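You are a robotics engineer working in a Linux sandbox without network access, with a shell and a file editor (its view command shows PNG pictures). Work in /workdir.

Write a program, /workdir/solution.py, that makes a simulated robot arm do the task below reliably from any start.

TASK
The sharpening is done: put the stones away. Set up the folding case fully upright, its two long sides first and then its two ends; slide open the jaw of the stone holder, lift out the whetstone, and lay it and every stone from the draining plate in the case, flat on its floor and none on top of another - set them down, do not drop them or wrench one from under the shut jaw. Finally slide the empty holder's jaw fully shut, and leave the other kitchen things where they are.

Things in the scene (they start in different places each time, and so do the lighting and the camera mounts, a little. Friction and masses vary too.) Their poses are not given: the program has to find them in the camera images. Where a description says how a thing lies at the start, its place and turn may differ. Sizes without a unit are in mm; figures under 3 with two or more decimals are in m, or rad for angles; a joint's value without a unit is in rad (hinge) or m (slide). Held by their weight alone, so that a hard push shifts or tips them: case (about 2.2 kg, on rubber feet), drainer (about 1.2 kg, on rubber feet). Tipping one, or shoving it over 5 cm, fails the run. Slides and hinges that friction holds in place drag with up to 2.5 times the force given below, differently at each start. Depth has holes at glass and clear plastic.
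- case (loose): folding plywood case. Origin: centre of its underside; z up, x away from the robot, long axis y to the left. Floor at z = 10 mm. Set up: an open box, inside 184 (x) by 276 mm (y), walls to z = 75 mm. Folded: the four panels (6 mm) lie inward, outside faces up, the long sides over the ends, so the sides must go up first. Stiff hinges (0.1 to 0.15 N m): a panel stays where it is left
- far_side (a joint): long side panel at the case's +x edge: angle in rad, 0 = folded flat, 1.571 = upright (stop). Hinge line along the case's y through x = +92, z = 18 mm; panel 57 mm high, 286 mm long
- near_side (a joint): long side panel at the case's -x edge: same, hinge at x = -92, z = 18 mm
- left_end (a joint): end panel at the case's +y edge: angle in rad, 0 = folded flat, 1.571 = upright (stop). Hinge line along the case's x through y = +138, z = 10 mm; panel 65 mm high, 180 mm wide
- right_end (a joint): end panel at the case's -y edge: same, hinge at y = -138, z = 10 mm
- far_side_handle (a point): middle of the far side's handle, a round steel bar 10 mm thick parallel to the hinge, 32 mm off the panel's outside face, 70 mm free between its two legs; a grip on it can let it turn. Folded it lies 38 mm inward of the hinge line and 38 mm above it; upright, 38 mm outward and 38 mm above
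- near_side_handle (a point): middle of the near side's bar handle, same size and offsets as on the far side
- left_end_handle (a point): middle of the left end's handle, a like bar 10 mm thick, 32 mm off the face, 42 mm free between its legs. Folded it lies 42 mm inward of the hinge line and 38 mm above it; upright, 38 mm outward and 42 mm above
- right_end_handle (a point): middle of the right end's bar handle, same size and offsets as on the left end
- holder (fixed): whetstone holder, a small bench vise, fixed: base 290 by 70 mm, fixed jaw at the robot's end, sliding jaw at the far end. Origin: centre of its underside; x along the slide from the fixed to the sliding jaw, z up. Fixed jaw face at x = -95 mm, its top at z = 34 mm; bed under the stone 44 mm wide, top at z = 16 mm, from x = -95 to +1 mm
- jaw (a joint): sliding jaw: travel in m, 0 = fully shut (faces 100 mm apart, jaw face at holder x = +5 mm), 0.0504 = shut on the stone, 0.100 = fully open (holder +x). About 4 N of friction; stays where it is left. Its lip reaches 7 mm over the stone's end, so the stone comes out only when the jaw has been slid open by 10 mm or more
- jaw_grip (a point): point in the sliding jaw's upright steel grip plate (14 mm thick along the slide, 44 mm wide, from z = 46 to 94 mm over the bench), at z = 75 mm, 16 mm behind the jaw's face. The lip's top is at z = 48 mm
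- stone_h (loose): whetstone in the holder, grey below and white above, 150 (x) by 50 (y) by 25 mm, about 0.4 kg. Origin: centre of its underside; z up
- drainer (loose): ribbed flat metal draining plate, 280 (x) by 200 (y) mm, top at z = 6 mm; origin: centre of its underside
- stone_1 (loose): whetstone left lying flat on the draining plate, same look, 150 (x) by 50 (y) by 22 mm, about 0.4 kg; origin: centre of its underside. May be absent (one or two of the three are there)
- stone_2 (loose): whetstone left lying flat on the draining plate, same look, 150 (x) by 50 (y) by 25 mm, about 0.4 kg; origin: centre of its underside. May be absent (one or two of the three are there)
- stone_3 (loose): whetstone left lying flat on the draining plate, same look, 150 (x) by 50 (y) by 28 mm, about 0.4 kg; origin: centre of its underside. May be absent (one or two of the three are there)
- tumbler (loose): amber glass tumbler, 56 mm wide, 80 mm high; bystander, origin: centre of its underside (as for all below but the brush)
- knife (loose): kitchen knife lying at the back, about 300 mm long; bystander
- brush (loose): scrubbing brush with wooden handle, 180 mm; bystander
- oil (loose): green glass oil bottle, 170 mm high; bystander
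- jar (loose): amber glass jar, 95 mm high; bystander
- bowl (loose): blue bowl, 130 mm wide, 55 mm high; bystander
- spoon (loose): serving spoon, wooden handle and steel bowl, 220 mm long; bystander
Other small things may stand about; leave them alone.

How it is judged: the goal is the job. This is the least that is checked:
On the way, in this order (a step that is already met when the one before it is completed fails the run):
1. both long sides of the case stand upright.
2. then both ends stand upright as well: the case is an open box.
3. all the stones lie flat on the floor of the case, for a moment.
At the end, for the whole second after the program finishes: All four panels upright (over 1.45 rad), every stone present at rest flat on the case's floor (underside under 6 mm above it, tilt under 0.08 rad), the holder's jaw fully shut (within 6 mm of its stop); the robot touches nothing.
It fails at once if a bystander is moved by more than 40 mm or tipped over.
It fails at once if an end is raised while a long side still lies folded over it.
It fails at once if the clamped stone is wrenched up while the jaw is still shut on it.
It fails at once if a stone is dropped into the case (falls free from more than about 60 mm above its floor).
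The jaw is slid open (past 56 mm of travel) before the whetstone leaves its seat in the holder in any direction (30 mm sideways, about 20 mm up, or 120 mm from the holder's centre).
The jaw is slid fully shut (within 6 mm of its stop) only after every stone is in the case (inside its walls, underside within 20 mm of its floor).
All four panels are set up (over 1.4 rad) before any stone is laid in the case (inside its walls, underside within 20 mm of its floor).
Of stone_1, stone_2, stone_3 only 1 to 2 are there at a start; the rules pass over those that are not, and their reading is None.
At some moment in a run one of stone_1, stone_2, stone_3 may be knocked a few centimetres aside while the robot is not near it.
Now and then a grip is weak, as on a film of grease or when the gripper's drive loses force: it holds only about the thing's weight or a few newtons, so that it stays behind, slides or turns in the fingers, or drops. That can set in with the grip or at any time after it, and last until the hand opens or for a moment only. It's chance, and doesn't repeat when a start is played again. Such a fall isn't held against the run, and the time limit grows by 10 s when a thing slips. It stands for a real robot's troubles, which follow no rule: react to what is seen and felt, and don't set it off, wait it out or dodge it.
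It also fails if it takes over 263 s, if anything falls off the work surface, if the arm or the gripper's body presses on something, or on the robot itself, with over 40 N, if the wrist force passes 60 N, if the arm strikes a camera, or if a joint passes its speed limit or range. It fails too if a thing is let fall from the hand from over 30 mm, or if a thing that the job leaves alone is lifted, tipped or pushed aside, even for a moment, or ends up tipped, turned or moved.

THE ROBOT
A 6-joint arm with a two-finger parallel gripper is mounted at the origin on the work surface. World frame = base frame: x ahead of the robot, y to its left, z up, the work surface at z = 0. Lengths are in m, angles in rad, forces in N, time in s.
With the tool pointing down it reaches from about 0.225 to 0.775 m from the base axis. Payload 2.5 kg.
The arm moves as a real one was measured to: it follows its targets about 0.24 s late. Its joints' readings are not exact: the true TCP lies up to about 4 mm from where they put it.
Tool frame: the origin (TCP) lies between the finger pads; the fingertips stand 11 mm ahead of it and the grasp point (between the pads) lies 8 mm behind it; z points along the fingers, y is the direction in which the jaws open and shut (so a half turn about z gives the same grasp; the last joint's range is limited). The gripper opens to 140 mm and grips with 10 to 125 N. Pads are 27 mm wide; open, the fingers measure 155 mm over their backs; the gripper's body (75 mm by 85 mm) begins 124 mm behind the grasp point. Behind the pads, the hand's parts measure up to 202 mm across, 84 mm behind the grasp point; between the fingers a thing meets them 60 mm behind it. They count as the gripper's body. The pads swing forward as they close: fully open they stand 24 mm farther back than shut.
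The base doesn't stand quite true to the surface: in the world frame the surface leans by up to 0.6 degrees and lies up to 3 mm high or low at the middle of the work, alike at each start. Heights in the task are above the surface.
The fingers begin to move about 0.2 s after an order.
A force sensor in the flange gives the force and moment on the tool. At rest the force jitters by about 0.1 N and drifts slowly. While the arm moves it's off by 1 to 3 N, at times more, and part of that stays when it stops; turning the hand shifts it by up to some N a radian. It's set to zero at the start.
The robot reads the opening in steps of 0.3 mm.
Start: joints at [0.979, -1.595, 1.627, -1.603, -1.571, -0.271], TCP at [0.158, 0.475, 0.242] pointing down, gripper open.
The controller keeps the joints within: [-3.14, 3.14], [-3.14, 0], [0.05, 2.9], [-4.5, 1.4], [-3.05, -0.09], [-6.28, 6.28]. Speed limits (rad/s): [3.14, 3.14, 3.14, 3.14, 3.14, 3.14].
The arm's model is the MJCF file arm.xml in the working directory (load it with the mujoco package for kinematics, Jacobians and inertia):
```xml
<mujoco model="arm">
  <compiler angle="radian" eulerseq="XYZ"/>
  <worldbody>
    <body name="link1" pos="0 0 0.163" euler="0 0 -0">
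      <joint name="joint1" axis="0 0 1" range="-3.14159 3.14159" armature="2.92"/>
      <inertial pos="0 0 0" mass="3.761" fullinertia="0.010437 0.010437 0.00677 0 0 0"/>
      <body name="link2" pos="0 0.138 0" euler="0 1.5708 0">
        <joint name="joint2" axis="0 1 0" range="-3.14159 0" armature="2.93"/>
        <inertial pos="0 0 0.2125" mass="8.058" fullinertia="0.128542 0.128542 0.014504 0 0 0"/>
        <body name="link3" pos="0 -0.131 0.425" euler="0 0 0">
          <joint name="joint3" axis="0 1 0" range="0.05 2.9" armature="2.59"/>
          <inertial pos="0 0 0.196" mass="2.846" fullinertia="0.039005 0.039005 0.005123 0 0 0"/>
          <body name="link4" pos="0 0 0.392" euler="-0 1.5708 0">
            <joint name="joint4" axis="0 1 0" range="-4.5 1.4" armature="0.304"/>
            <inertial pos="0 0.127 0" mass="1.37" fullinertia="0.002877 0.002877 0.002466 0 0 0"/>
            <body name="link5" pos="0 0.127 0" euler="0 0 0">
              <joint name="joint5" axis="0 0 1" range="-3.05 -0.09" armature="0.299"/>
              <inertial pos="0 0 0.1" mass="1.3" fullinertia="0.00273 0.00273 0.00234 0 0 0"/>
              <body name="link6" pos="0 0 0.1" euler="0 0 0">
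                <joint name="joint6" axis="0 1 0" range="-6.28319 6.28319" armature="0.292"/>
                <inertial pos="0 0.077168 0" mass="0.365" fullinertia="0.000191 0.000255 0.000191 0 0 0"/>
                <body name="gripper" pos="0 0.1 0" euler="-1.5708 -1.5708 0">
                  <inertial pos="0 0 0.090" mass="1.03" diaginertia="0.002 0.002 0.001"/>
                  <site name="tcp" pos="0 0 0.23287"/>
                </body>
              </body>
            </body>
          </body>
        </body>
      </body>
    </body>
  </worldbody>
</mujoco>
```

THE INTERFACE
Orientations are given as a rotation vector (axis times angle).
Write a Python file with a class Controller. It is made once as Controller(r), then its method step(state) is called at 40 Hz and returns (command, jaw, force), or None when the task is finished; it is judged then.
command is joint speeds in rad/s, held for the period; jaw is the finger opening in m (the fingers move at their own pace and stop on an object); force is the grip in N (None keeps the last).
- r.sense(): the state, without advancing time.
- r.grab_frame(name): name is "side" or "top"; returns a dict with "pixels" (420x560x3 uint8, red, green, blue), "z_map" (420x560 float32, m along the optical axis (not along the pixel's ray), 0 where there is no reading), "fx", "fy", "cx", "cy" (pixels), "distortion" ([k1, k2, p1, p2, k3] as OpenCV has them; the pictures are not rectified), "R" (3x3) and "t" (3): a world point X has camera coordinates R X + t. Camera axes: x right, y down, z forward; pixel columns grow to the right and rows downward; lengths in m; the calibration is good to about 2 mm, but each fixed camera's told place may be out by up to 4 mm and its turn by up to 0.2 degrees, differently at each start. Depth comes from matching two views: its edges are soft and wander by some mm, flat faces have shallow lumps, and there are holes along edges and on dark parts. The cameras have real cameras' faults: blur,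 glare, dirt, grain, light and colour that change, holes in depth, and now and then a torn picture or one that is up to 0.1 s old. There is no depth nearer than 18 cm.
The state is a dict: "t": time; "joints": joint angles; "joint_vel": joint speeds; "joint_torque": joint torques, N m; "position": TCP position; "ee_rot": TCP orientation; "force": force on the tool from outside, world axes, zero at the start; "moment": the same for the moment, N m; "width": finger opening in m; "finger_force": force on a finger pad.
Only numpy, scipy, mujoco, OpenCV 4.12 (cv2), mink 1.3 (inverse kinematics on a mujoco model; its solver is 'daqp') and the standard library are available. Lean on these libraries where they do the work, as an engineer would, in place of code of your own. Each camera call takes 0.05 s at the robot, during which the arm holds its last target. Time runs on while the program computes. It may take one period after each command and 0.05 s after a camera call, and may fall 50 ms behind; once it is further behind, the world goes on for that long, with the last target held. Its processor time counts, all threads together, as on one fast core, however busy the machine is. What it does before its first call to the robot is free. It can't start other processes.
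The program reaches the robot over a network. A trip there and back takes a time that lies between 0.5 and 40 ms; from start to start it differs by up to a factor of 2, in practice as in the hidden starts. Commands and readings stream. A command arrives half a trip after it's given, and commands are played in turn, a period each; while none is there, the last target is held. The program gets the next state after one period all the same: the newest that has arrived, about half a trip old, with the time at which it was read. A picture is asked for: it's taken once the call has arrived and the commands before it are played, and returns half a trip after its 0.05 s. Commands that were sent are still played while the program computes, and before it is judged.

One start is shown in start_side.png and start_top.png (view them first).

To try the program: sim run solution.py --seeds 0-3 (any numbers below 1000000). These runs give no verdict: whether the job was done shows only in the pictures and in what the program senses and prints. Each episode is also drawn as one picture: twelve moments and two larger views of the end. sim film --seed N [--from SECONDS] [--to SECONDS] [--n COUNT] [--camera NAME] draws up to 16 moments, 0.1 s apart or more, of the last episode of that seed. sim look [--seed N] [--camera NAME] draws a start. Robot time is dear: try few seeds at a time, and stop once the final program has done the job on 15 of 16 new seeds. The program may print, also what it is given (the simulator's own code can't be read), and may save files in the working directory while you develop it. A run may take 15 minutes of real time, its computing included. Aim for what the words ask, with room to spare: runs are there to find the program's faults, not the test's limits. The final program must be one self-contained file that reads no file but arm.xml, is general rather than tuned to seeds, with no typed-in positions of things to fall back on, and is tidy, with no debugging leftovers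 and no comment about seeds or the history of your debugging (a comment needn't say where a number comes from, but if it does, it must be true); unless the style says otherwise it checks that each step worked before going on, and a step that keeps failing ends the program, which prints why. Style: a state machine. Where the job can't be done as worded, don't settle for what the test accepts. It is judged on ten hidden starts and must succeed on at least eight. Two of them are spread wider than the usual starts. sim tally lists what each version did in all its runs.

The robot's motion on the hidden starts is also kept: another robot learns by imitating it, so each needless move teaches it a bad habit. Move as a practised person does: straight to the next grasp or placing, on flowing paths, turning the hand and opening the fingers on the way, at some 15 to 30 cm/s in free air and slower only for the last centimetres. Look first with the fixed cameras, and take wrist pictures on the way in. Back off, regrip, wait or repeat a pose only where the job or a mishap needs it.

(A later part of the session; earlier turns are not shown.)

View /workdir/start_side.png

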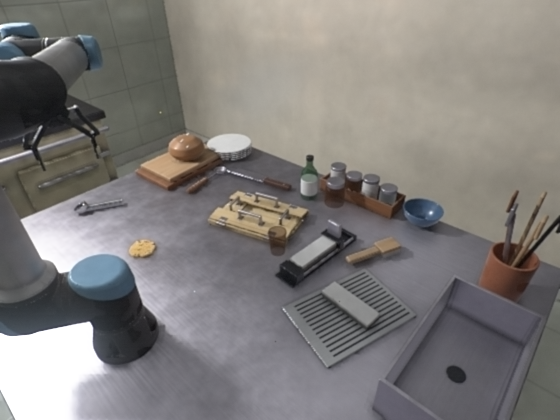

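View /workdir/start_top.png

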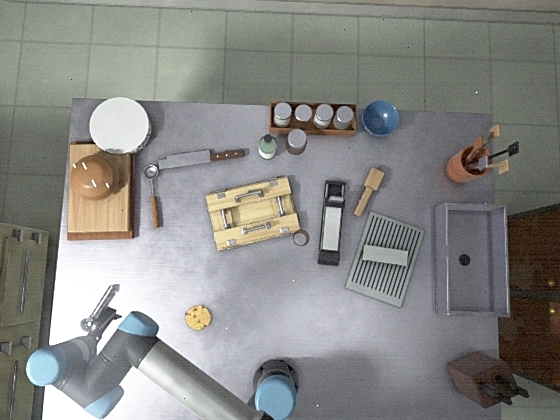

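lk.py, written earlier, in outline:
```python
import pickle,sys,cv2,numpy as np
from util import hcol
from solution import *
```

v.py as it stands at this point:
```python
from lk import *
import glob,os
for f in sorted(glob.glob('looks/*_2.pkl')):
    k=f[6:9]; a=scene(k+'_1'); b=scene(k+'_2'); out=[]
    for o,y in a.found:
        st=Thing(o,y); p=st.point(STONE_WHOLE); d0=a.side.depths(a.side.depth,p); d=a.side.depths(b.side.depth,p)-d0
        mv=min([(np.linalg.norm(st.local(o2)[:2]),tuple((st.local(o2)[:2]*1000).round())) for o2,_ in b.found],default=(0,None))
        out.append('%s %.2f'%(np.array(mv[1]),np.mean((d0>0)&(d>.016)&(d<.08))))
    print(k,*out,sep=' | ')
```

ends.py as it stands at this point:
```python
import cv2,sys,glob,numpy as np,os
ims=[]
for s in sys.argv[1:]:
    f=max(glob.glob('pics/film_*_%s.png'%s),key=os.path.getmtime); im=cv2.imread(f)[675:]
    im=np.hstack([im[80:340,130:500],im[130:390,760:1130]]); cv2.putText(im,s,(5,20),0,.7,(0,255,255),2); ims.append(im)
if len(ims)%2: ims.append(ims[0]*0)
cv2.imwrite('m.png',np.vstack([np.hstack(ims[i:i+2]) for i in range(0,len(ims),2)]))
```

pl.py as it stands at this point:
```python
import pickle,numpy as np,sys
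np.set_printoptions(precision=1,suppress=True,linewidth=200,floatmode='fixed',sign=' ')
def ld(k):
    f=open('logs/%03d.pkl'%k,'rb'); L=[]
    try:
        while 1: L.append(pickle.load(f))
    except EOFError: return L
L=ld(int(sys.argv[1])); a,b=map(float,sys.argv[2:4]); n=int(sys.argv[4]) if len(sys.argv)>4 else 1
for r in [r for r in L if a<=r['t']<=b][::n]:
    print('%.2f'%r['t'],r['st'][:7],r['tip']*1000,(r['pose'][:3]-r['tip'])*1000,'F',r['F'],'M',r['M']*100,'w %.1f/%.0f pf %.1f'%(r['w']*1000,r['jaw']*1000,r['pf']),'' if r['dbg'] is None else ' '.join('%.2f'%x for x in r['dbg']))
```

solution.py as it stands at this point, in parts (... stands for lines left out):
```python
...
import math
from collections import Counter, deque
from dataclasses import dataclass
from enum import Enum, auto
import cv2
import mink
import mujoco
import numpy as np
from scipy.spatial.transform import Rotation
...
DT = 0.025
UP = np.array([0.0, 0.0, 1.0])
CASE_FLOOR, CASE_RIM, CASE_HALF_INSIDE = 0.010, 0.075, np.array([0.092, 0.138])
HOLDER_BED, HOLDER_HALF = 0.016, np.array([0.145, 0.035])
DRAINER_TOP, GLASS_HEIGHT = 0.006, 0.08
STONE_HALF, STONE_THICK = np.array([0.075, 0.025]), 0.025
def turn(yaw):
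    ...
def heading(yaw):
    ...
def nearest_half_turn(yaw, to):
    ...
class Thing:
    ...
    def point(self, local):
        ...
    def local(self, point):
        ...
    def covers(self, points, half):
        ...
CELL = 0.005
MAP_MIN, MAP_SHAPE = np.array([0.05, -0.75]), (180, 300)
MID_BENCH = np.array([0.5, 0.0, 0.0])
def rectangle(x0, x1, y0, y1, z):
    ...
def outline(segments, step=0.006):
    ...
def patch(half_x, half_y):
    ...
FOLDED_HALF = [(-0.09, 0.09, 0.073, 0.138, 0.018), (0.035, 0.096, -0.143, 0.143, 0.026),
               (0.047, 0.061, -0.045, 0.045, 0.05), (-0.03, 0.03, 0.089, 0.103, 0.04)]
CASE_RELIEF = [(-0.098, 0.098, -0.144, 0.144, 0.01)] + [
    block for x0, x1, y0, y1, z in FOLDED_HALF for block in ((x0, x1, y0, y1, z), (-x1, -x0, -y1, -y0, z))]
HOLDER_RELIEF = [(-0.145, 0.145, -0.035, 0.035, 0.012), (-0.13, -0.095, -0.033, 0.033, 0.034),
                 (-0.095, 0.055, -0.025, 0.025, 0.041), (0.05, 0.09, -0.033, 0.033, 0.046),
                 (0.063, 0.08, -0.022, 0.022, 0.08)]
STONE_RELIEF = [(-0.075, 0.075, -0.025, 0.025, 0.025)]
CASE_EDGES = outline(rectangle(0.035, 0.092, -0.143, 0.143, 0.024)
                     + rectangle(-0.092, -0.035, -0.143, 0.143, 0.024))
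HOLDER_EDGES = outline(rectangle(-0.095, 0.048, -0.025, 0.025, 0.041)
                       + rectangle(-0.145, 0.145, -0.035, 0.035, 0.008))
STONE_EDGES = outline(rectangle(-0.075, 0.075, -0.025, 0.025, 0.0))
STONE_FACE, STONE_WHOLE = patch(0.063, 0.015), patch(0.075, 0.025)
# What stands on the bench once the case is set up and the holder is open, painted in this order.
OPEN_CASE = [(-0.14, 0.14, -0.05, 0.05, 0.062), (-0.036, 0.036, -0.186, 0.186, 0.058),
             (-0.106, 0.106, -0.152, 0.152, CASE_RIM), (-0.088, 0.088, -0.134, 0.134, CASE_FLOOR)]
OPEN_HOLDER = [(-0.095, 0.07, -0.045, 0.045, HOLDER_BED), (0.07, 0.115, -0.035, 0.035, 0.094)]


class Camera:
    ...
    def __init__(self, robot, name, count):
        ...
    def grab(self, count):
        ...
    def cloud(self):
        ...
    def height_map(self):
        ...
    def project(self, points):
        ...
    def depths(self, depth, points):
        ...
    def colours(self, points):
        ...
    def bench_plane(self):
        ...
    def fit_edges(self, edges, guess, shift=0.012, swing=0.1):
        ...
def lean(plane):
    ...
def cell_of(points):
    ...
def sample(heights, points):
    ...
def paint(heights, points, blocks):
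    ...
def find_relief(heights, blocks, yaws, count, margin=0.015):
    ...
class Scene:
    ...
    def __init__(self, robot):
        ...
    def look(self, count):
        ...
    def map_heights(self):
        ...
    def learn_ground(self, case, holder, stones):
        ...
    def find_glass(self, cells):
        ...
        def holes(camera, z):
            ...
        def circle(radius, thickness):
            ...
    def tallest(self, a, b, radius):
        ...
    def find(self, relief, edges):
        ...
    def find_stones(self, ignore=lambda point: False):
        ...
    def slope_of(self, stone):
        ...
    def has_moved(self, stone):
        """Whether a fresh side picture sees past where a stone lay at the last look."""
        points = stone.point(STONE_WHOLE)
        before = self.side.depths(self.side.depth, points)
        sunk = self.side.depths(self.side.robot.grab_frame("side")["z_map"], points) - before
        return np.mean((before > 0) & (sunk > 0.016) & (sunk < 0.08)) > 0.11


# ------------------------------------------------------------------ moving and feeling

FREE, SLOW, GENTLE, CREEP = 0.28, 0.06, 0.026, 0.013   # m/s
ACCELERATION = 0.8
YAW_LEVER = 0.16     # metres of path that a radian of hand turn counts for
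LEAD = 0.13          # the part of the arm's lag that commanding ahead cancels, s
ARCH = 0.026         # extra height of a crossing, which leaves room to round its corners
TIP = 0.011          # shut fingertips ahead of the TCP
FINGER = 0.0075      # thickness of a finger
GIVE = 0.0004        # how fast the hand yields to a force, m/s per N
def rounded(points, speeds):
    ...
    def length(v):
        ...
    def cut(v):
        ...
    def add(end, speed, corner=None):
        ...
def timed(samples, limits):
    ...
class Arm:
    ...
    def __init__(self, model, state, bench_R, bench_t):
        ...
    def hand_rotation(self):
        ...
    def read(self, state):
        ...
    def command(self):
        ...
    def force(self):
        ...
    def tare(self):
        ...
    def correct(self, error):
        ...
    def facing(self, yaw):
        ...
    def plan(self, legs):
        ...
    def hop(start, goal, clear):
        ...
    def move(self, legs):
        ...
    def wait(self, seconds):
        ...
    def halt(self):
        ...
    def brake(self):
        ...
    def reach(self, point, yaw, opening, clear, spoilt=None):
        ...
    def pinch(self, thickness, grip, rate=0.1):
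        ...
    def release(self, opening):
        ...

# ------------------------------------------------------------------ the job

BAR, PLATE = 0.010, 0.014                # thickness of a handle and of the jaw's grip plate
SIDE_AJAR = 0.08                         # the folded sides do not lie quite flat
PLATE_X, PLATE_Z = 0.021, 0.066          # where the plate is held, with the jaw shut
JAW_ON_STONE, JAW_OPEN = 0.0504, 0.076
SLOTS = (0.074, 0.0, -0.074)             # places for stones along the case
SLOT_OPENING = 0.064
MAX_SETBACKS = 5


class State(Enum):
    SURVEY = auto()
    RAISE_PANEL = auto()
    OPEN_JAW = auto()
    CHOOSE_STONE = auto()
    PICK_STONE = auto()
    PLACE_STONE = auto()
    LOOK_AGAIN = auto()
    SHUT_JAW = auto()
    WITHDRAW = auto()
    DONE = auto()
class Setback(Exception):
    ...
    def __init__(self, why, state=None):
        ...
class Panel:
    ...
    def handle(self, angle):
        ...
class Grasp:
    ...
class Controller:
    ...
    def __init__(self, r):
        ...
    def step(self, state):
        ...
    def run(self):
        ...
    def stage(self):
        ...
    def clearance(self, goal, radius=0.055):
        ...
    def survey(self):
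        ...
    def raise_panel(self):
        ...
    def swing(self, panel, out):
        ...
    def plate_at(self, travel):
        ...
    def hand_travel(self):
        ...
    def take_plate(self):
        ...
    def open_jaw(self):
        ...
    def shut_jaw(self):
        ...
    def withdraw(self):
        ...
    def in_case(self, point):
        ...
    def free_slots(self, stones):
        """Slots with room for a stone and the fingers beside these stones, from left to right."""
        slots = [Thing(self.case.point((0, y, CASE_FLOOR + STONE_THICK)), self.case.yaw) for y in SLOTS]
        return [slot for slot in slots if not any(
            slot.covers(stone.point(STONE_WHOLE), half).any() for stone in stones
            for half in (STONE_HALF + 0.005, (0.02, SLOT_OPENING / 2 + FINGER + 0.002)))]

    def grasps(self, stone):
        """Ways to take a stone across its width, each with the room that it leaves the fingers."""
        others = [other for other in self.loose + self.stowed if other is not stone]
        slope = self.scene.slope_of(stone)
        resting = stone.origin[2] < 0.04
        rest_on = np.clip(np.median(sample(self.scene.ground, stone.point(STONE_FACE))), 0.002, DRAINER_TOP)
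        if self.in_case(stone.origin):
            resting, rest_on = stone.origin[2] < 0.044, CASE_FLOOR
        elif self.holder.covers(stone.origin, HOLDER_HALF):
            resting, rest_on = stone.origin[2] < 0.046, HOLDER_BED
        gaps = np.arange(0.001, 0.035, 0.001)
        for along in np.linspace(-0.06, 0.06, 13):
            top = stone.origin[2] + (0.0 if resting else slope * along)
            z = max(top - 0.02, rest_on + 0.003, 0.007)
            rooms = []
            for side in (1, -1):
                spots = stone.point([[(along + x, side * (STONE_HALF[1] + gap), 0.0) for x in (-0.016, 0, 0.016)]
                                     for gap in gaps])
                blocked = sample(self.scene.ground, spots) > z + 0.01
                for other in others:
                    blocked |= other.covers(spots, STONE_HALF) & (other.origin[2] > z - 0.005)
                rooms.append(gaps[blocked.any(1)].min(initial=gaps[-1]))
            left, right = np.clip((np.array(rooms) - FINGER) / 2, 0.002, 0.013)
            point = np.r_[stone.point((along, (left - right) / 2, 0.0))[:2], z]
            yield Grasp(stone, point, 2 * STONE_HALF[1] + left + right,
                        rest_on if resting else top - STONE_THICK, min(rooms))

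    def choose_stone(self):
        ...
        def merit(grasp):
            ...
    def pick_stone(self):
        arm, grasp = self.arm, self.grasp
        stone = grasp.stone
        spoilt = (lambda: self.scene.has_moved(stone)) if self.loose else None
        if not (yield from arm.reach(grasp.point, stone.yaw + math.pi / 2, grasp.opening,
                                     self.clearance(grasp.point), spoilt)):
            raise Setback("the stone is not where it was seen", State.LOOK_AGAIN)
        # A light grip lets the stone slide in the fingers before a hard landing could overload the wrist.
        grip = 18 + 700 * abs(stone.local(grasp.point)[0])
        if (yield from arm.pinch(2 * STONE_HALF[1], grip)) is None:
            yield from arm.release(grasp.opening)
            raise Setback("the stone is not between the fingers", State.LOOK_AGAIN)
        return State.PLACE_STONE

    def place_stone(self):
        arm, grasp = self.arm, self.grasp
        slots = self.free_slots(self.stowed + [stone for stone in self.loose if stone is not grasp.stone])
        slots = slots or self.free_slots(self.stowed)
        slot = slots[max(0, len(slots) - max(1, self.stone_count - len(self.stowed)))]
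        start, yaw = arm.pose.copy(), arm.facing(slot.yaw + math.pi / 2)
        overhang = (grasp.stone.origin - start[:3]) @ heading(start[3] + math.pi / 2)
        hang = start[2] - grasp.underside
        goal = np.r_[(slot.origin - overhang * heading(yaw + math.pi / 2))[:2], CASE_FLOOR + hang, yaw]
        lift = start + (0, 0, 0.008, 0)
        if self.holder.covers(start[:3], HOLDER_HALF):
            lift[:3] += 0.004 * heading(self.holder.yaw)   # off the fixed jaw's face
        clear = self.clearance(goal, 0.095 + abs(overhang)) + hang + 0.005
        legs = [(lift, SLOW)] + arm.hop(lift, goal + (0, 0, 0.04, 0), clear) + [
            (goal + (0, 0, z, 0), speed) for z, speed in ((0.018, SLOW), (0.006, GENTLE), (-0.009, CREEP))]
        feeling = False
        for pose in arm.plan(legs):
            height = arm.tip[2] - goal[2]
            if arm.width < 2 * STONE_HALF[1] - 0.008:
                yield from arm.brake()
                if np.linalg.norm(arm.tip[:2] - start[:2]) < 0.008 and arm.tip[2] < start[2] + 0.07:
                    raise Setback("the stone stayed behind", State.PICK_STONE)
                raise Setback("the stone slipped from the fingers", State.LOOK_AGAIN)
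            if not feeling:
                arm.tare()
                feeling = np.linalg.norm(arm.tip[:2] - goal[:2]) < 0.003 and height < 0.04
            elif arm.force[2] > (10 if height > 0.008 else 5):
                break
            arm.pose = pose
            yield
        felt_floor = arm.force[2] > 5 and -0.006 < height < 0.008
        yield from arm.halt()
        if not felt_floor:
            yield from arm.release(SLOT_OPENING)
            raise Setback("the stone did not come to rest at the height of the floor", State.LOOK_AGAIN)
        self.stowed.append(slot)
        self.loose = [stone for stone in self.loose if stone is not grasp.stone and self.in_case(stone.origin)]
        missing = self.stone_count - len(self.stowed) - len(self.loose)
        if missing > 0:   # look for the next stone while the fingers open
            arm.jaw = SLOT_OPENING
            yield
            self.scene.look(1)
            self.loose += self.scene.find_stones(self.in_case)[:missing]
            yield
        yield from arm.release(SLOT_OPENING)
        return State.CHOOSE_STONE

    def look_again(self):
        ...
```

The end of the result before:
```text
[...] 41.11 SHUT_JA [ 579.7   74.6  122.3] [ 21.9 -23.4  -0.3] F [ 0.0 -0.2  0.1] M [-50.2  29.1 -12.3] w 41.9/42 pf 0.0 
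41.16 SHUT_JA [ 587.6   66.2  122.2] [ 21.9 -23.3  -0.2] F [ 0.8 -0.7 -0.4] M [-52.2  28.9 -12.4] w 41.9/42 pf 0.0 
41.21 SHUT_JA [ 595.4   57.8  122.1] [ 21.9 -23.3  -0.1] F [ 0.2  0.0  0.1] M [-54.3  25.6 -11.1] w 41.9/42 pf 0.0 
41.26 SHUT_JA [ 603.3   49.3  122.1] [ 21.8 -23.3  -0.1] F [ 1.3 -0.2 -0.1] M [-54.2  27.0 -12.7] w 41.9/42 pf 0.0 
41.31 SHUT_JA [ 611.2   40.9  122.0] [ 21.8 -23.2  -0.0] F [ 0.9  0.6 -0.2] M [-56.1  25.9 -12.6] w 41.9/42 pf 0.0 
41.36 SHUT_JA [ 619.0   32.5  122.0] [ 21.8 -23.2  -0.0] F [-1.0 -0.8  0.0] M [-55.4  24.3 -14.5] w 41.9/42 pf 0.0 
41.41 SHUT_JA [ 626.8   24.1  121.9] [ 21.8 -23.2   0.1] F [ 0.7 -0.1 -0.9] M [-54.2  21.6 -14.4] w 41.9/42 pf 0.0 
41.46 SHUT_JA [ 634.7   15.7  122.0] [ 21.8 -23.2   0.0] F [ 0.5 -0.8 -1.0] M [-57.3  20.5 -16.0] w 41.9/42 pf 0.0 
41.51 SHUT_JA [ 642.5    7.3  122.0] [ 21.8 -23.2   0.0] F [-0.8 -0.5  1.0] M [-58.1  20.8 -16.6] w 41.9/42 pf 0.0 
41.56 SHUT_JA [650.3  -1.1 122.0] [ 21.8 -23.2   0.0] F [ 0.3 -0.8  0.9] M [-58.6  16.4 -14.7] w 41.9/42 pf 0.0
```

```bash
cd /workdir; sim film --seed 1002 --from 43.5 --to 49.8 --n 16 --camera top; sim film --seed 1006 --from 31.4 --to 32.9 --n 16 --camera top; python -c "
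import cv2,numpy as np
a=cv2.imread('pics/part_2_1002.png'); b=cv2.imread('pics/part_3_1006.png'); print(a.shape)
def cut(a,x0,y0):
    T=[cv2.resize(a[r*225:,c*300:][y0:y0+75,x0:x0+100],None,fx=3.5,fy=3.5,interpolation=cv2.INTER_CUBIC) for r in range(4) for c in range(4)]
    return np.vstack([np.hstack(T[i*4:i*4+4]) for i in range(4)])
cv2.imwrite('m.png',cut(a,80,85)); cv2.imwrite('m2.png',cut(b,150,85))"
```

View /workdir/m.png

View /workdir/m2.png

```text
picture: /workdir/pics/part_2_1002.png
picture: /workdir/pics/part_3_1006.png
(900, 1200, 3)
```

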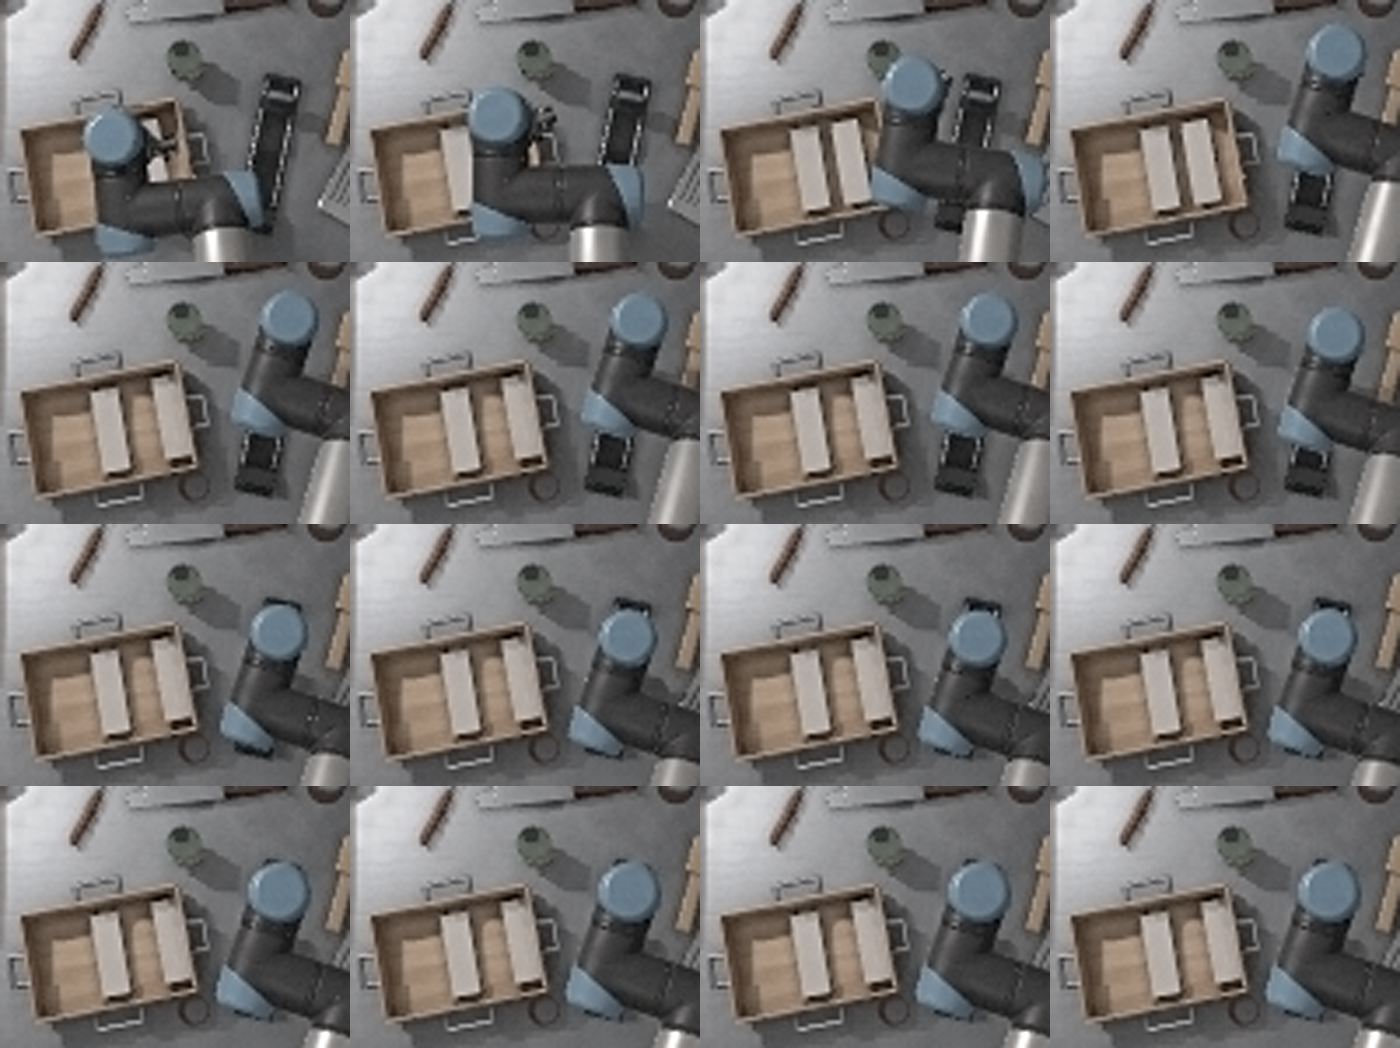

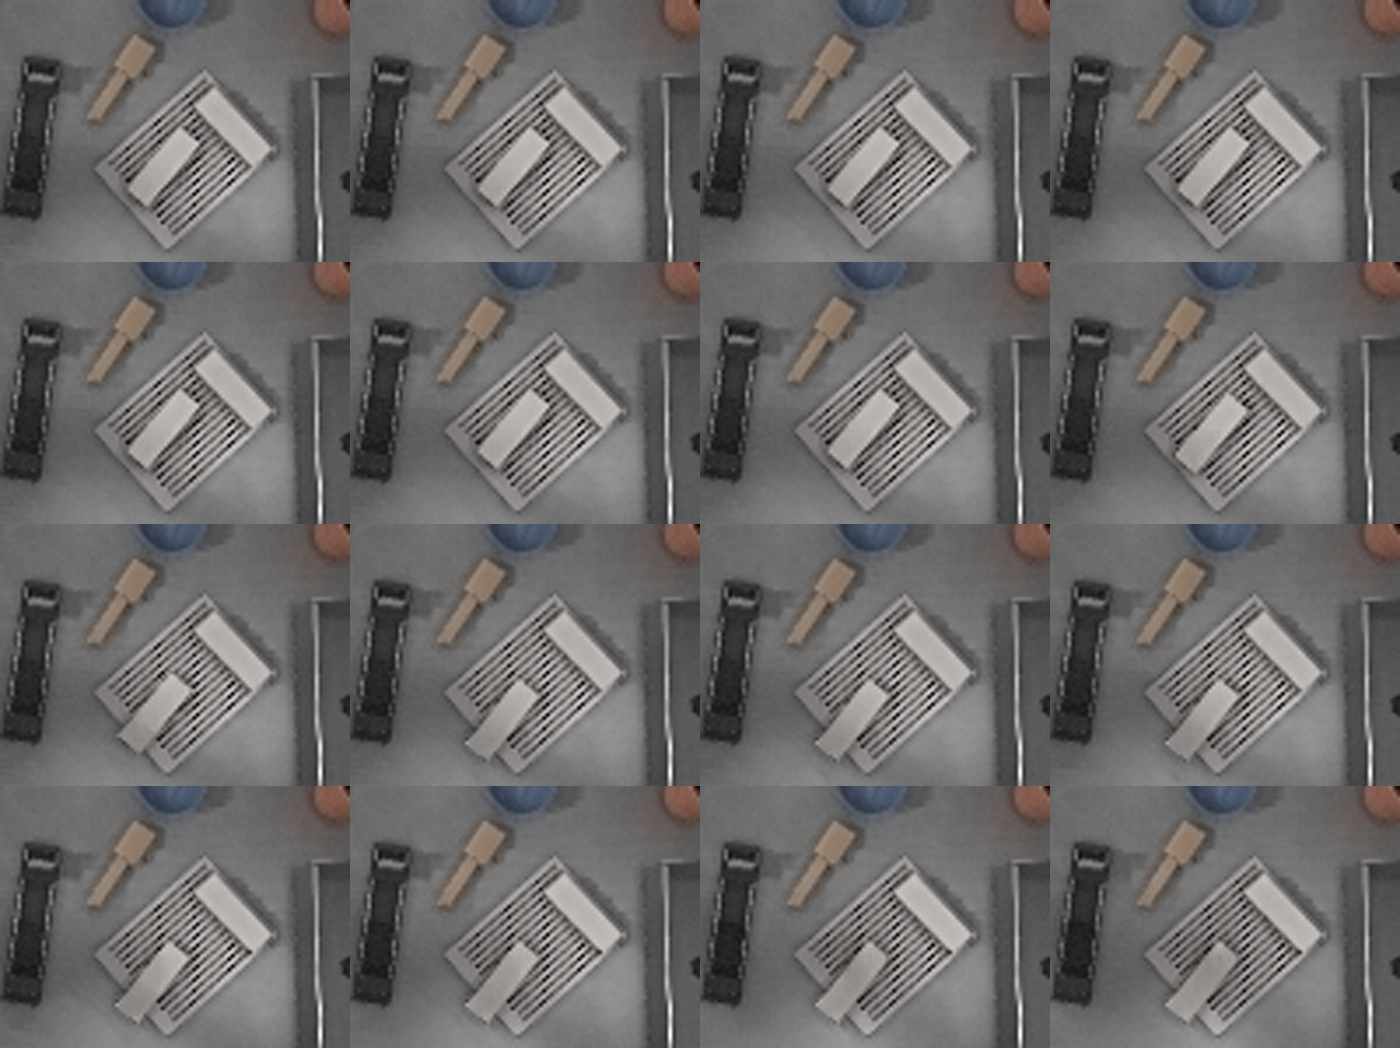

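```bash
cd /workdir; python - <<'E'
s=open('solution.py').read()
s=s.replace('''SLOTS = (0.074, 0.0, -0.074)             # places for stones along the case
''','''SLOT_PITCH = 0.075                       # between the places for stones along the case
''')
s=s.replace('''        """Slots with room for a stone and the fingers beside these stones, from left to right."""
        slots = [Thing(self.case.point((0, y, CASE_FLOOR + STONE_THICK)), self.case.yaw) for y in SLOTS]
''','''        """Slots with room for a stone and the fingers beside these stones, in the order of filling."""
        # The middle comes first, so that it parts the later stones; the slot nearest the holder comes last.
        order = (0, 1, -1) if self.stone_count == 3 else (0, -1, 1)
        slots = [Thing(self.case.point((0, k * SLOT_PITCH, CASE_FLOOR + STONE_THICK)), self.case.yaw) for k in order]
'''.replace("; the slot nearest the holder comes last.","; of two stones, the second takes the short way.").replace("# The middle comes first, so that it parts the later stones; of two stones, the second takes the short way.","# The middle is filled first, so that a stone on one side of it cannot stray into the other slot."))
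s=s.replace('''    def grasps(self, stone):''','''    def next_slot(self):
        others = [stone for stone in self.loose if stone is not self.grasp.stone]
        return (self.free_slots(self.stowed + others) or self.free_slots(self.stowed))[0]

    def grasps(self, stone):''')
s=s.replace('''        slots = self.free_slots(self.stowed + [stone for stone in self.loose if stone is not grasp.stone])
        slots = slots or self.free_slots(self.stowed)
        slot = slots[max(0, len(slots) - max(1, self.stone_count - len(self.stowed)))]
''','''        slot = self.next_slot()
''')
s=s.replace('''        spoilt = (lambda: self.scene.has_moved(stone)) if self.loose else None
        if not (yield from arm.reach(grasp.point, stone.yaw + math.pi / 2, grasp.opening,
                                     self.clearance(grasp.point), spoilt)):
            raise Setback("the stone is not where it was seen", State.LOOK_AGAIN)
''','''
        def disturbed():
            watch_slot = len(self.stowed) > 1 and not self.case.covers(stone.origin, CASE_HALF_INSIDE + 0.1)
            return self.scene.has_moved(stone) or watch_slot and self.scene.is_taken(self.next_slot())

        if not (yield from arm.reach(grasp.point, stone.yaw + math.pi / 2, grasp.opening,
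                                     self.clearance(grasp.point), disturbed if self.loose else None)):
            raise Setback("a stone is not where it was", State.LOOK_AGAIN)
''')
s=s.replace('''(sunk < 0.08)) > 0.11
''','''(sunk < 0.08)) > 0.11

    def is_taken(self, slot):
        """Whether a fresh top picture shows something of a stone's height in a slot of the case."""
        points = slot.point(SLOT_AREA)
        depths = self.top.depths(self.top.robot.grab_frame("top")["z_map"], points)
        heights = self.top.centre[2] + (points[:, 2] - self.top.centre[2]) * depths / (
            (points - self.top.centre) @ self.top.R[2])
        return np.mean((heights > CASE_FLOOR + 0.016) & (heights < CASE_RIM)) > 0.1
''')
s=s.replace("STONE_FACE, STONE_WHOLE = patch(0.063, 0.015), patch(0.075, 0.025)","STONE_FACE, STONE_WHOLE, SLOT_AREA = patch(0.063, 0.015), patch(0.075, 0.025), patch(0.06, 0.037)")
open('solution.py','w').write(s)
E
cat > v.py <<'E'
from lk import *
for n in '007_3 007_7 008_3 009_2 009_3 009_5 011_2 011_3 012_2'.split():
    self=scene(n); c=self.case
    ys=[c.local(o)[1] for o,_ in self.found if c.covers(o,CASE_HALF_INSIDE)] or [0]; y0=min(ys); out=[]
    sg=-1 if y0>-.01 else 1
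    if sg>0: y0=max(ys)
    for d in(.075,.068,.06,.055,.05,.04):
        points=Thing(c.point((0,y0+sg*d,.035)),c.yaw).point(SLOT_AREA)
        depths=self.top.depths(self.top.depth,points); depths=depths+(depths>0)*np.random.randn(len(points))*.0035
        h=self.top.centre[2]+(points[:,2]-self.top.centre[2])*depths/((points-self.top.centre)@self.top.R[2])
        out.append('%.2f'%np.mean((h>.026)&(h<.075)))
    print(n,np.round(ys,3),*out)
E
python v.py; awk 'length>120' solution.py
```

```text
007_3 [0.074] 0.00 0.01 0.07 0.13 0.20 0.31
007_7 [0.074 0.   ] 0.00 0.00 0.01 0.07 0.12 0.20
008_3 [-0.001] 0.00 0.01 0.07 0.12 0.18 0.29
009_2 [0.086] 0.01 0.02 0.04 0.08 0.14 0.26
009_3 [0.086] 0.00 0.00 0.03 0.09 0.14 0.26
009_5 [0.    0.086] 0.00 0.01 0.07 0.14 0.20 0.34
011_2 [0.011] 0.00 0.00 0.03 0.09 0.14 0.24
011_3 [0.01] 0.00 0.01 0.07 0.11 0.17 0.30
012_2 [0] 0.02 0.06 0.15 0.20 0.24 0.39
```

```bash
cd /workdir; sed -i 's/(heights < CASE_RIM)) > 0.1$/(heights < CASE_RIM)) > 0.07/' solution.py; grep -n "CASE_RIM)) >" solution.py
sim run solution.py --seeds 2000-2007 | grep -v -e drawn -e printed | sed 's/peaks.*{/{/'; python ends.py $(seq 2000 2007)
```

View /workdir/m.png

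```text
343:        return np.mean((heights > CASE_FLOOR + 0.016) & (heights < CASE_RIM)) > 0.07
seed 2000: ran (48.7 s, 1.02 s of it while the program computed)
  {'wrist_N': 21.68, 'joint_speed': 0.55}
    Done: the case is up, 2 stones lie in it and the jaw is shut.
seed 2001: ran (59.74 s, 1.21 s of it while the program computed)
  {'wrist_N': 22.21, 'joint_speed': 0.54}
    PLACE_STONE: the stone stayed behind
    Done: the case is up, 3 stones lie in it and the jaw is shut.
seed 2002: ran (59.94 s, 1.14 s of it while the program computed)
  {'wrist_N': 32.23, 'joint_speed': 0.49}
    PLACE_STONE: the stone did not come to rest at the height of the floor
    Done: the case is up, 3 stones lie in it and the jaw is shut.
seed 2003: ran (47.98 s, 1.01 s of it while the program computed)
  {'wrist_N': 23.58, 'joint_speed': 0.49}
    Done: the case is up, 2 stones lie in it and the jaw is shut.
seed 2004: ran (60.94 s, 1.21 s of it while the program computed)
  {'wrist_N': 24.77, 'joint_speed': 0.5}
    PLACE_STONE: the stone stayed behind
    Done: the case is up, 3 stones lie in it and the jaw is shut.
seed 2005: ran (58.61 s, 1.09 s of it while the program computed)
  {'wrist_N': 25.31, 'joint_speed': 0.52}
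    Done: the case is up, 3 stones lie in it and the jaw is shut.
seed 2006: ran (47.81 s, 0.92 s of it while the program computed)
  {'wrist_N': 22.83, 'joint_speed': 0.54}
    Done: the case is up, 2 stones lie in it and the jaw is shut.
seed 2007: ran (48.46 s, 1.04 s of it while the program computed)
  {'wrist_N': 38.2, 'joint_speed': 0.48}
    Done: the case is up, 2 stones lie in it and the jaw is shut.
8 run
```

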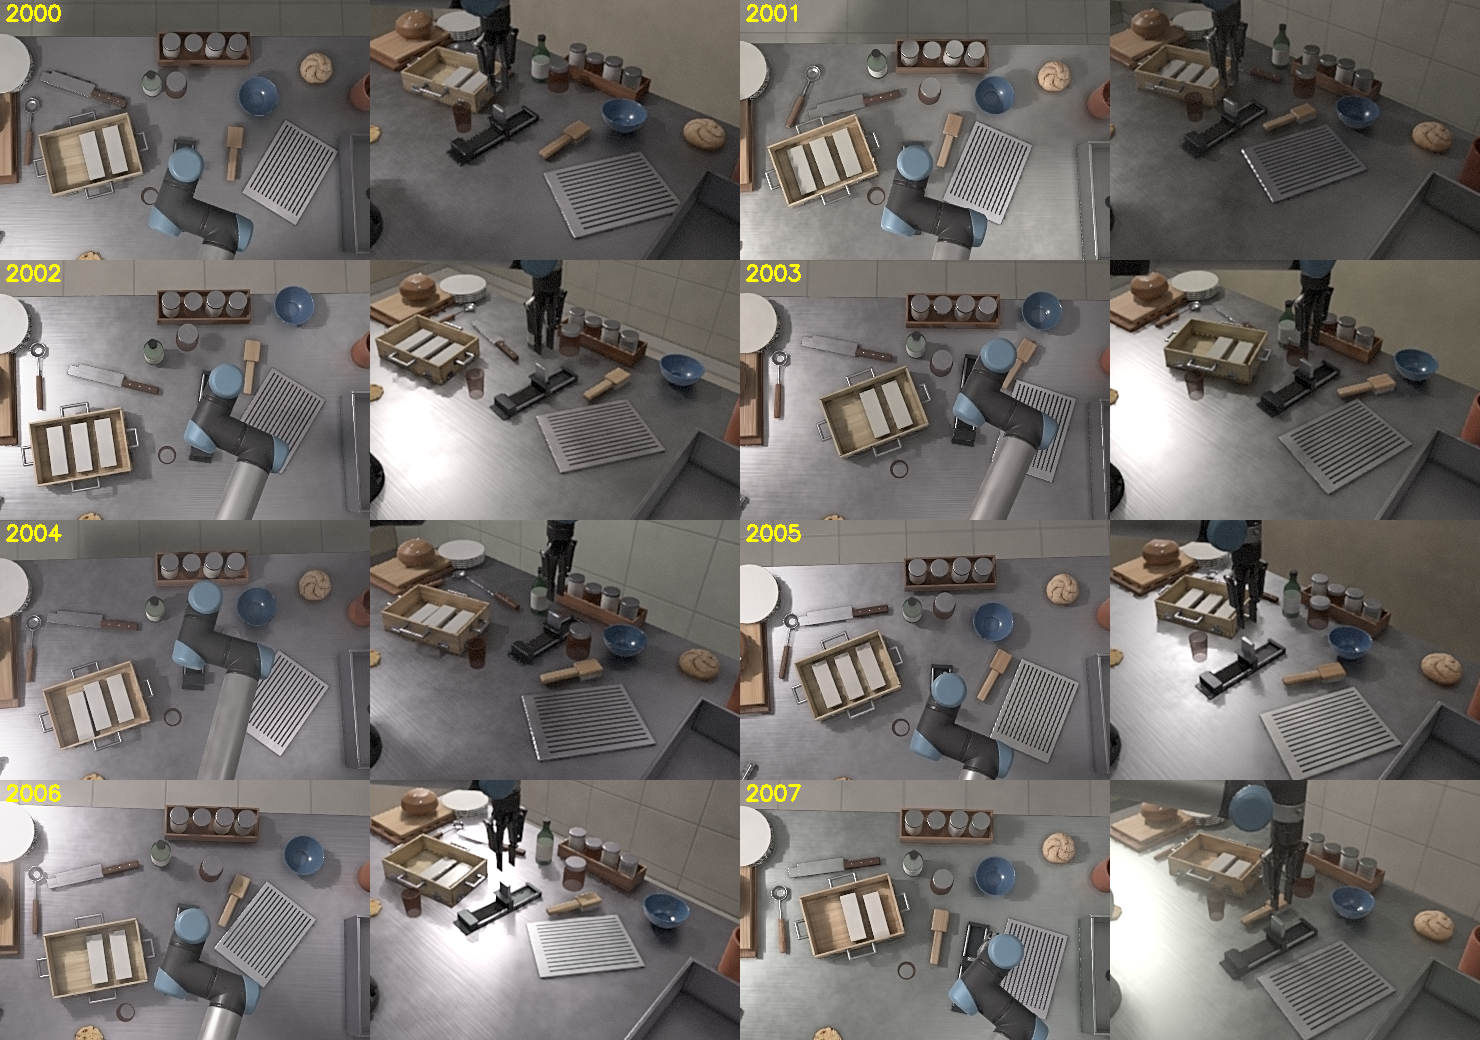

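```bash
cd /workdir; cp solution.py keep.py; python - <<'E'
s=open('solution.py').read()
s=s.replace("        felt_floor = ","        print('touch %.1f F %.1f under %.1f z %.1f top %.1f'%(height*1000,arm.force[2],grasp.underside*1000,start[2]*1000,grasp.stone.origin[2]*1000))\n        felt_floor = ")
open('dev.py','w').write(s+open('logtail.py').read())
E
for s in 2002 2007; do sim run dev.py --seeds $s | grep -v -e drawn -e '\] '; done; python - <<'E'
import pickle,glob,numpy as np
for f in sorted(glob.glob('/workdir/logs/*'))[-2:]:
    fh=open(f,'rb');L=[]
    try:
        while 1:L.append(pickle.load(fh))
    except EOFError: pass
    F=np.array([r['raw'] for r in L]); d=np.linalg.norm(F[8:]-F[:-8],axis=1)
    for _ in range(3):
        i=d.argmax(); print(f,L[i+8]['t'],L[i+8]['st'],d[i].round(1)); d[max(0,i-30):i+30]=0
E
```

```text
seed 2002: ran (59.44 s, 1.22 s of it while the program computed)
  peaks (forces smoothed over 0.04 s; joint_speed as a share of its limit): {'wrist_N': 22.39, 'joint_speed': 0.49}
  printed:
    log 24
    touch 0.9 F 13.2 under 16.0 z 21.0 top 41.0
    touch 0.3 F 13.9 under 6.0 z 12.5 top 32.5
    touch 0.6 F 14.9 under 6.0 z 9.0 top 24.7
    Done: the case is up, 3 stones lie in it and the jaw is shut.
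1 run
seed 2007: ran (49.24 s, 1.05 s of it while the program computed)
  peaks (forces smoothed over 0.04 s; joint_speed as a share of its limit): {'wrist_N': 38.46, 'joint_speed': 0.48}
  printed:
    log 25
    touch 1.5 F 6.6 under 16.0 z 21.0 top 41.0
    touch 0.7 F 12.0 under 6.0 z 9.0 top 28.4
    Done: the case is up, 2 stones lie in it and the jaw is shut.
1 run
/workdir/logs/024.pkl 57.325 SHUT_JAW 25.6
/workdir/logs/024.pkl 11.125 RAISE_PANEL 25.4
/workdir/logs/024.pkl 16.425 RAISE_PANEL 25.1
/workdir/logs/025.pkl 28.6 PICK_STONE 43.8
/workdir/logs/025.pkl 47.125 SHUT_JAW 32.3
/workdir/logs/025.pkl 11.7 RAISE_PANEL 26.4
```

```bash
cd /workdir; python pl.py 25 28.3 29.1 1 | cut -c1-160;  python pl.py 25 46.9 47.4 1 | cut -c1-160
```

```text
28.30 PICK_ST [ 419.0 -180.9   20.6] [ 0.1 -0.1  0.4] F [ 0.3  0.2 -0.0] M [  4.7  -1.5 -10.6] w 76.1/56 pf 0.0 
28.32 PICK_ST [ 419.1 -180.9   20.6] [ 0.0 -0.1  0.4] F [ 0.1  0.3  0.1] M [ 5.3 -0.9 -8.7] w 76.1/53 pf 0.0 
28.35 PICK_ST [ 419.0 -181.0   20.7] [ 0.0 -0.0  0.3] F [ 0.1  0.4  0.2] M [ 3.5 -2.6 -9.4] w 75.0/51 pf 0.0 
28.38 PICK_ST [ 419.1 -181.0   20.7] [ 0.0 -0.0  0.3] F [ 0.1  0.1  0.2] M [ 4.2 -1.8 -8.5] w 73.0/48 pf 0.0 
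28.40 PICK_ST [ 419.1 -180.9   20.8] [-0.0 -0.1  0.2] F [ 0.3  0.3  0.3] M [ 4.3 -1.3 -9.2] w 70.4/46 pf 0.0 
28.43 PICK_ST [ 419.1 -181.0   20.8] [ 0.0 -0.0  0.2] F [ 0.3  0.3  0.3] M [ 4.1 -2.7 -9.5] w 67.8/43 pf 0.0 
28.45 PICK_ST [ 419.1 -181.0   20.8] [-0.0 -0.0  0.2] F [ 0.3  0.2 -0.0] M [ 3.8 -1.8 -8.4] w 65.5/41 pf 0.0 
28.48 PICK_ST [ 419.1 -181.0   20.8] [-0.0 -0.0  0.2] F [-0.3 -0.2  0.6] M [13.2  0.1 -8.5] w 63.0/38 pf 0.4 
28.50 PICK_ST [ 419.3 -180.6   20.9] [ 0.1  0.9  0.1] F [-0.2 15.7 14.6] M [544.2 -21.3  16.4] w 60.7/36 pf 6.9 
28.52 PICK_ST [ 419.6 -180.1   21.0] [ 0.0  1.6  0.0] F [  3.2  14.6  12.9] M [ 505.6 -118.1    2.8] w 58.1/33 pf 6.7 
28.55 PICK_ST [ 419.9 -180.0   21.2] [-0.2  2.1 -0.2] F [  5.6  17.4  19.8] M [ 661.9 -183.7  -12.2] w 55.9/31 pf 9.3 
28.57 PICK_ST [ 420.2 -179.5   21.3] [-0.6  1.4 -0.3] F [  3.2  26.2  30.9] M [ 977.9 -107.1   -5.2] w 53.6/28 pf 13.4 
28.60 PICK_ST [ 420.5 -178.6   21.4] [-0.8  0.6 -0.4] F [  1.2  28.2  34.0] M [1075.7  -54.3    0.9] w 51.3/26 pf 15.1 
28.62 PICK_ST [ 420.8 -177.6   21.5] [-1.1 -0.3 -0.5] F [  1.8  29.0  31.3] M [1002.8  -72.1   -7.6] w 49.3/23 pf 15.6 
28.65 PICK_ST [ 420.8 -177.2   21.6] [-1.1 -0.5 -0.6] F [  3.4  14.8  18.6] M [ 566.1 -116.7  -15.5] w 49.3/21 pf 16.0 
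28.68 PICK_ST [ 420.9 -177.1   21.6] [-1.1 -0.5 -0.6] F [  3.6  13.1  16.9] M [ 509.3 -133.5  -16.9] w 49.3/18 pf 16.4 
28.70 PLACE_S [ 420.8 -177.0   21.6] [-1.1 -0.4 -0.6] F [ 0.3 -5.6 -4.8] M [ 464.6 -124.2  -16.5] w 49.3/0 pf 16.3 
28.73 PLACE_S [ 420.9 -177.0   21.6] [-1.1 -0.5 -0.5] F [ 0.0 -2.3 -1.2] M [ 424.3 -122.8  -15.2] w 49.3/0 pf 16.4 
28.75 PLACE_S [ 420.9 -177.0   21.7] [-1.0 -0.5 -0.3] F [ 0.0 -1.9 -1.0] M [ 392.1 -121.1  -13.6] w 49.3/0 pf 16.4 
28.77 PLACE_S [ 420.9 -176.9   21.7] [-0.7 -0.7  0.2] F [ 0.5 -1.4 -0.9] M [ 363.3 -125.2  -11.1] w 49.3/0 pf 16.5 
28.80 PLACE_S [ 420.9 -176.9   21.7] [-0.3 -0.8  1.0] F [-0.1 -1.0 -0.9] M [ 336.4 -122.5  -10.6] w 49.3/0 pf 16.5 
28.82 PLACE_S [ 420.9 -176.9   21.7] [ 0.2 -0.9  2.1] F [ 0.2 -0.9 -1.7] M [ 312.0 -133.1   -8.1] w 49.3/0 pf 16.7 
28.85 PLACE_S [ 420.9 -176.8   21.7] [ 0.8 -1.0  3.5] F [ 0.6 -1.2 -3.8] M [ 279.4 -152.4   -9.4] w 49.3/0 pf 17.0 
28.88 PLACE_S [ 420.9 -176.8   21.8] [ 1.2 -1.1  5.2] F [ 1.4 -1.8 -7.7] M [ 217.0 -189.2   -7.7] w 49.3/0 pf 17.7 
28.90 PLACE_S [ 420.9 -176.8   22.0] [ 1.6 -1.2  7.2] F [ 1.2 -2.6 -9.2] M [ 124.4 -205.4  -14.0] w 49.0/0 pf 18.3 
28.93 PLACE_S [ 421.0 -176.9   22.5] [ 1.9 -1.2  9.5] F [-0.4 -1.9 -7.0] M [  66.0 -167.0  -18.3] w 49.0/0 pf 18.5 
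28.95 PLACE_S [ 421.1 -177.1   23.2] [ 2.0 -1.0 12.0] F [-2.5 -2.8 -1.7] M [  0.6 -79.9  -7.7] w 49.0/0 pf 18.6 
28.98 PLACE_S [ 421.2 -177.3   24.3] [ 2.1 -0.9 14.7] F [-3.6 -1.1  0.7] M [ 2.5 -0.8 -9.7] w 49.0/0 pf 18.7 
29.00 PLACE_S [ 421.4 -177.4   25.7] [ 2.0 -0.8 17.5] F [-2.1 -0.4  1.0] M [ 2.3  0.1 -9.5] w 49.0/0 pf 18.7 
29.02 PLACE_S [ 421.7 -177.5   27.6] [ 1.8 -0.7 20.3] F [-0.4  0.4  0.1] M [ 4.8 -0.3 -8.5] w 49.0/0 pf 18.7 
29.05 PLACE_S [ 422.1 -177.6   30.0] [ 1.6 -0.7 23.2] F [ 0.6 -0.4  0.2] M [  5.3  -1.5 -10.2] w 49.0/0 pf 18.7 
29.07 PLACE_S [ 422.3 -177.6   32.9] [ 1.3 -0.6 26.1] F [ 0.6 -0.5 -1.0] M [  5.9  -2.2 -11.8] w 49.0/0 pf 18.7 
29.10 PLACE_S [ 422.6 -177.7   36.2] [ 1.1 -0.6 29.0] F [-0.9  0.1 -0.6] M [  5.5  -2.9 -10.1] w 49.0/0 pf 18.7 
46.90 SHUT_JA [ 458.5 -189.0   66.3] [ 0.2 -0.0 -0.1] F [ 21.6 -10.0 -16.7] M [-310.9 -671.4   16.5] w 13.4/36 pf 19.9 
46.92 SHUT_JA [ 458.4 -189.0   66.3] [ 0.2 -0.0 -0.0] F [ 22.9 -10.7 -19.6] M [-334.2 -726.1   13.8] w 13.4/36 pf 19.9 
46.95 SHUT_JA [ 458.7 -188.9   66.3] [-0.1 -0.1 -0.0] F [ 15.9  -7.9 -14.6] M [-236.9 -500.0   18.0] w 13.4/36 pf 19.8 
46.98 SHUT_JA [ 458.8 -189.1   66.3] [-0.2  0.1  0.0] F [10.2 -4.0 -7.9] M [-113.8 -299.1   22.2] w 13.4/36 pf 20.1 
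47.00 SHUT_JA [ 458.9 -189.1   66.3] [-0.2  0.1  0.0] F [ 8.2 -3.0 -6.1] M [ -87.9 -234.2   24.4] w 13.4/36 pf 20.2 
47.02 SHUT_JA [ 459.0 -189.1   66.3] [-0.3  0.1  0.0] F [ 6.8 -2.5 -5.2] M [ -73.1 -197.1   25.3] w 13.4/36 pf 20.2 
47.05 SHUT_JA [ 459.0 -189.1   66.3] [-0.3  0.1 -0.0] F [ 6.3 -2.4 -4.8] M [ -69.3 -177.8   25.7] w 13.4/36 pf 20.3 
47.08 SHUT_JA [ 459.0 -189.1   66.3] [-0.4  0.1  0.0] F [ 5.9 -2.1 -4.5] M [ -64.5 -164.7   27.1] w 13.4/36 pf 20.3 
47.10 SHUT_JA [ 459.0 -189.1   66.3] [-0.4  0.1 -0.0] F [ 5.5 -2.3 -8.8] M [ -69.7 -156.3   -2.1] w 14.2/36 pf 6.2 
47.12 SHUT_JA [ 458.8 -189.1   66.2] [-0.2  0.1  0.1] F [ 0.0  0.5  0.2] M [  6.2   2.9 -12.4] w 19.4/36 pf 0.0 
47.15 SHUT_JA [ 458.7 -189.0   66.2] [-0.1 -0.0  0.1] F [-0.1  0.2 -0.2] M [  6.0   5.8 -12.4] w 25.4/36 pf 0.0 
47.17 WITHDRA [ 458.6 -189.0   66.2] [ 0.0 -0.0  0.1] F [-0.2  0.4 -0.1] M [  5.4   4.0 -14.5] w 31.6/36 pf 0.0 
47.20 WITHDRA [ 458.7 -189.0   66.2] [-0.0 -0.0  0.2] F [-0.4  0.4 -0.3] M [  4.9   4.3 -13.8] w 35.3/36 pf 0.0 
47.23 WITHDRA [ 458.7 -189.0   66.2] [-0.0 -0.0  0.4] F [-0.1  0.7 -0.1] M [  6.2   3.7 -13.6] w 35.9/36 pf 0.0 
47.25 WITHDRA [ 458.7 -189.0   66.2] [-0.0  0.0  1.0] F [-0.1  0.7 -0.1] M [  6.3   5.4 -11.3] w 35.9/36 pf 0.0 
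47.27 WITHDRA [ 458.7 -189.0   66.2] [-0.0 -0.0  2.0] F [-0.4  0.4 -0.4] M [  6.5   5.1 -13.3] w 35.9/36 pf 0.0 
47.30 WITHDRA [ 458.7 -189.0   66.3] [-0.0 -0.0  3.4] F [-0.1  0.6 -0.4] M [  4.2   3.8 -12.5] w 35.9/36 pf 0.0 
47.33 WITHDRA [ 458.6 -189.0   66.4] [ 0.1 -0.0  5.3] F [-0.4  0.3 -0.5] M [  5.7   4.1 -13.7] w 35.9/36 pf 0.0 
47.35 WITHDRA [ 458.6 -189.0   66.6] [ 0.1 -0.0  7.6] F [ 0.2 -0.0 -1.0] M [  4.8   4.9 -13.3] w 35.9/36 pf 0.0 
47.38 WITHDRA [ 458.6 -188.9   67.0] [ 0.1 -0.1 10.1] F [-0.4  0.5 -1.5] M [  4.2   4.7 -10.7] w 35.9/36 pf 0.0 
47.40 WITHDRA [ 458.5 -188.9   67.8] [ 0.1 -0.1 12.8] F [-0.3  0.3 -1.2] M [  5.4   5.6 -12.3] w 35.9/36 pf 0.0
```

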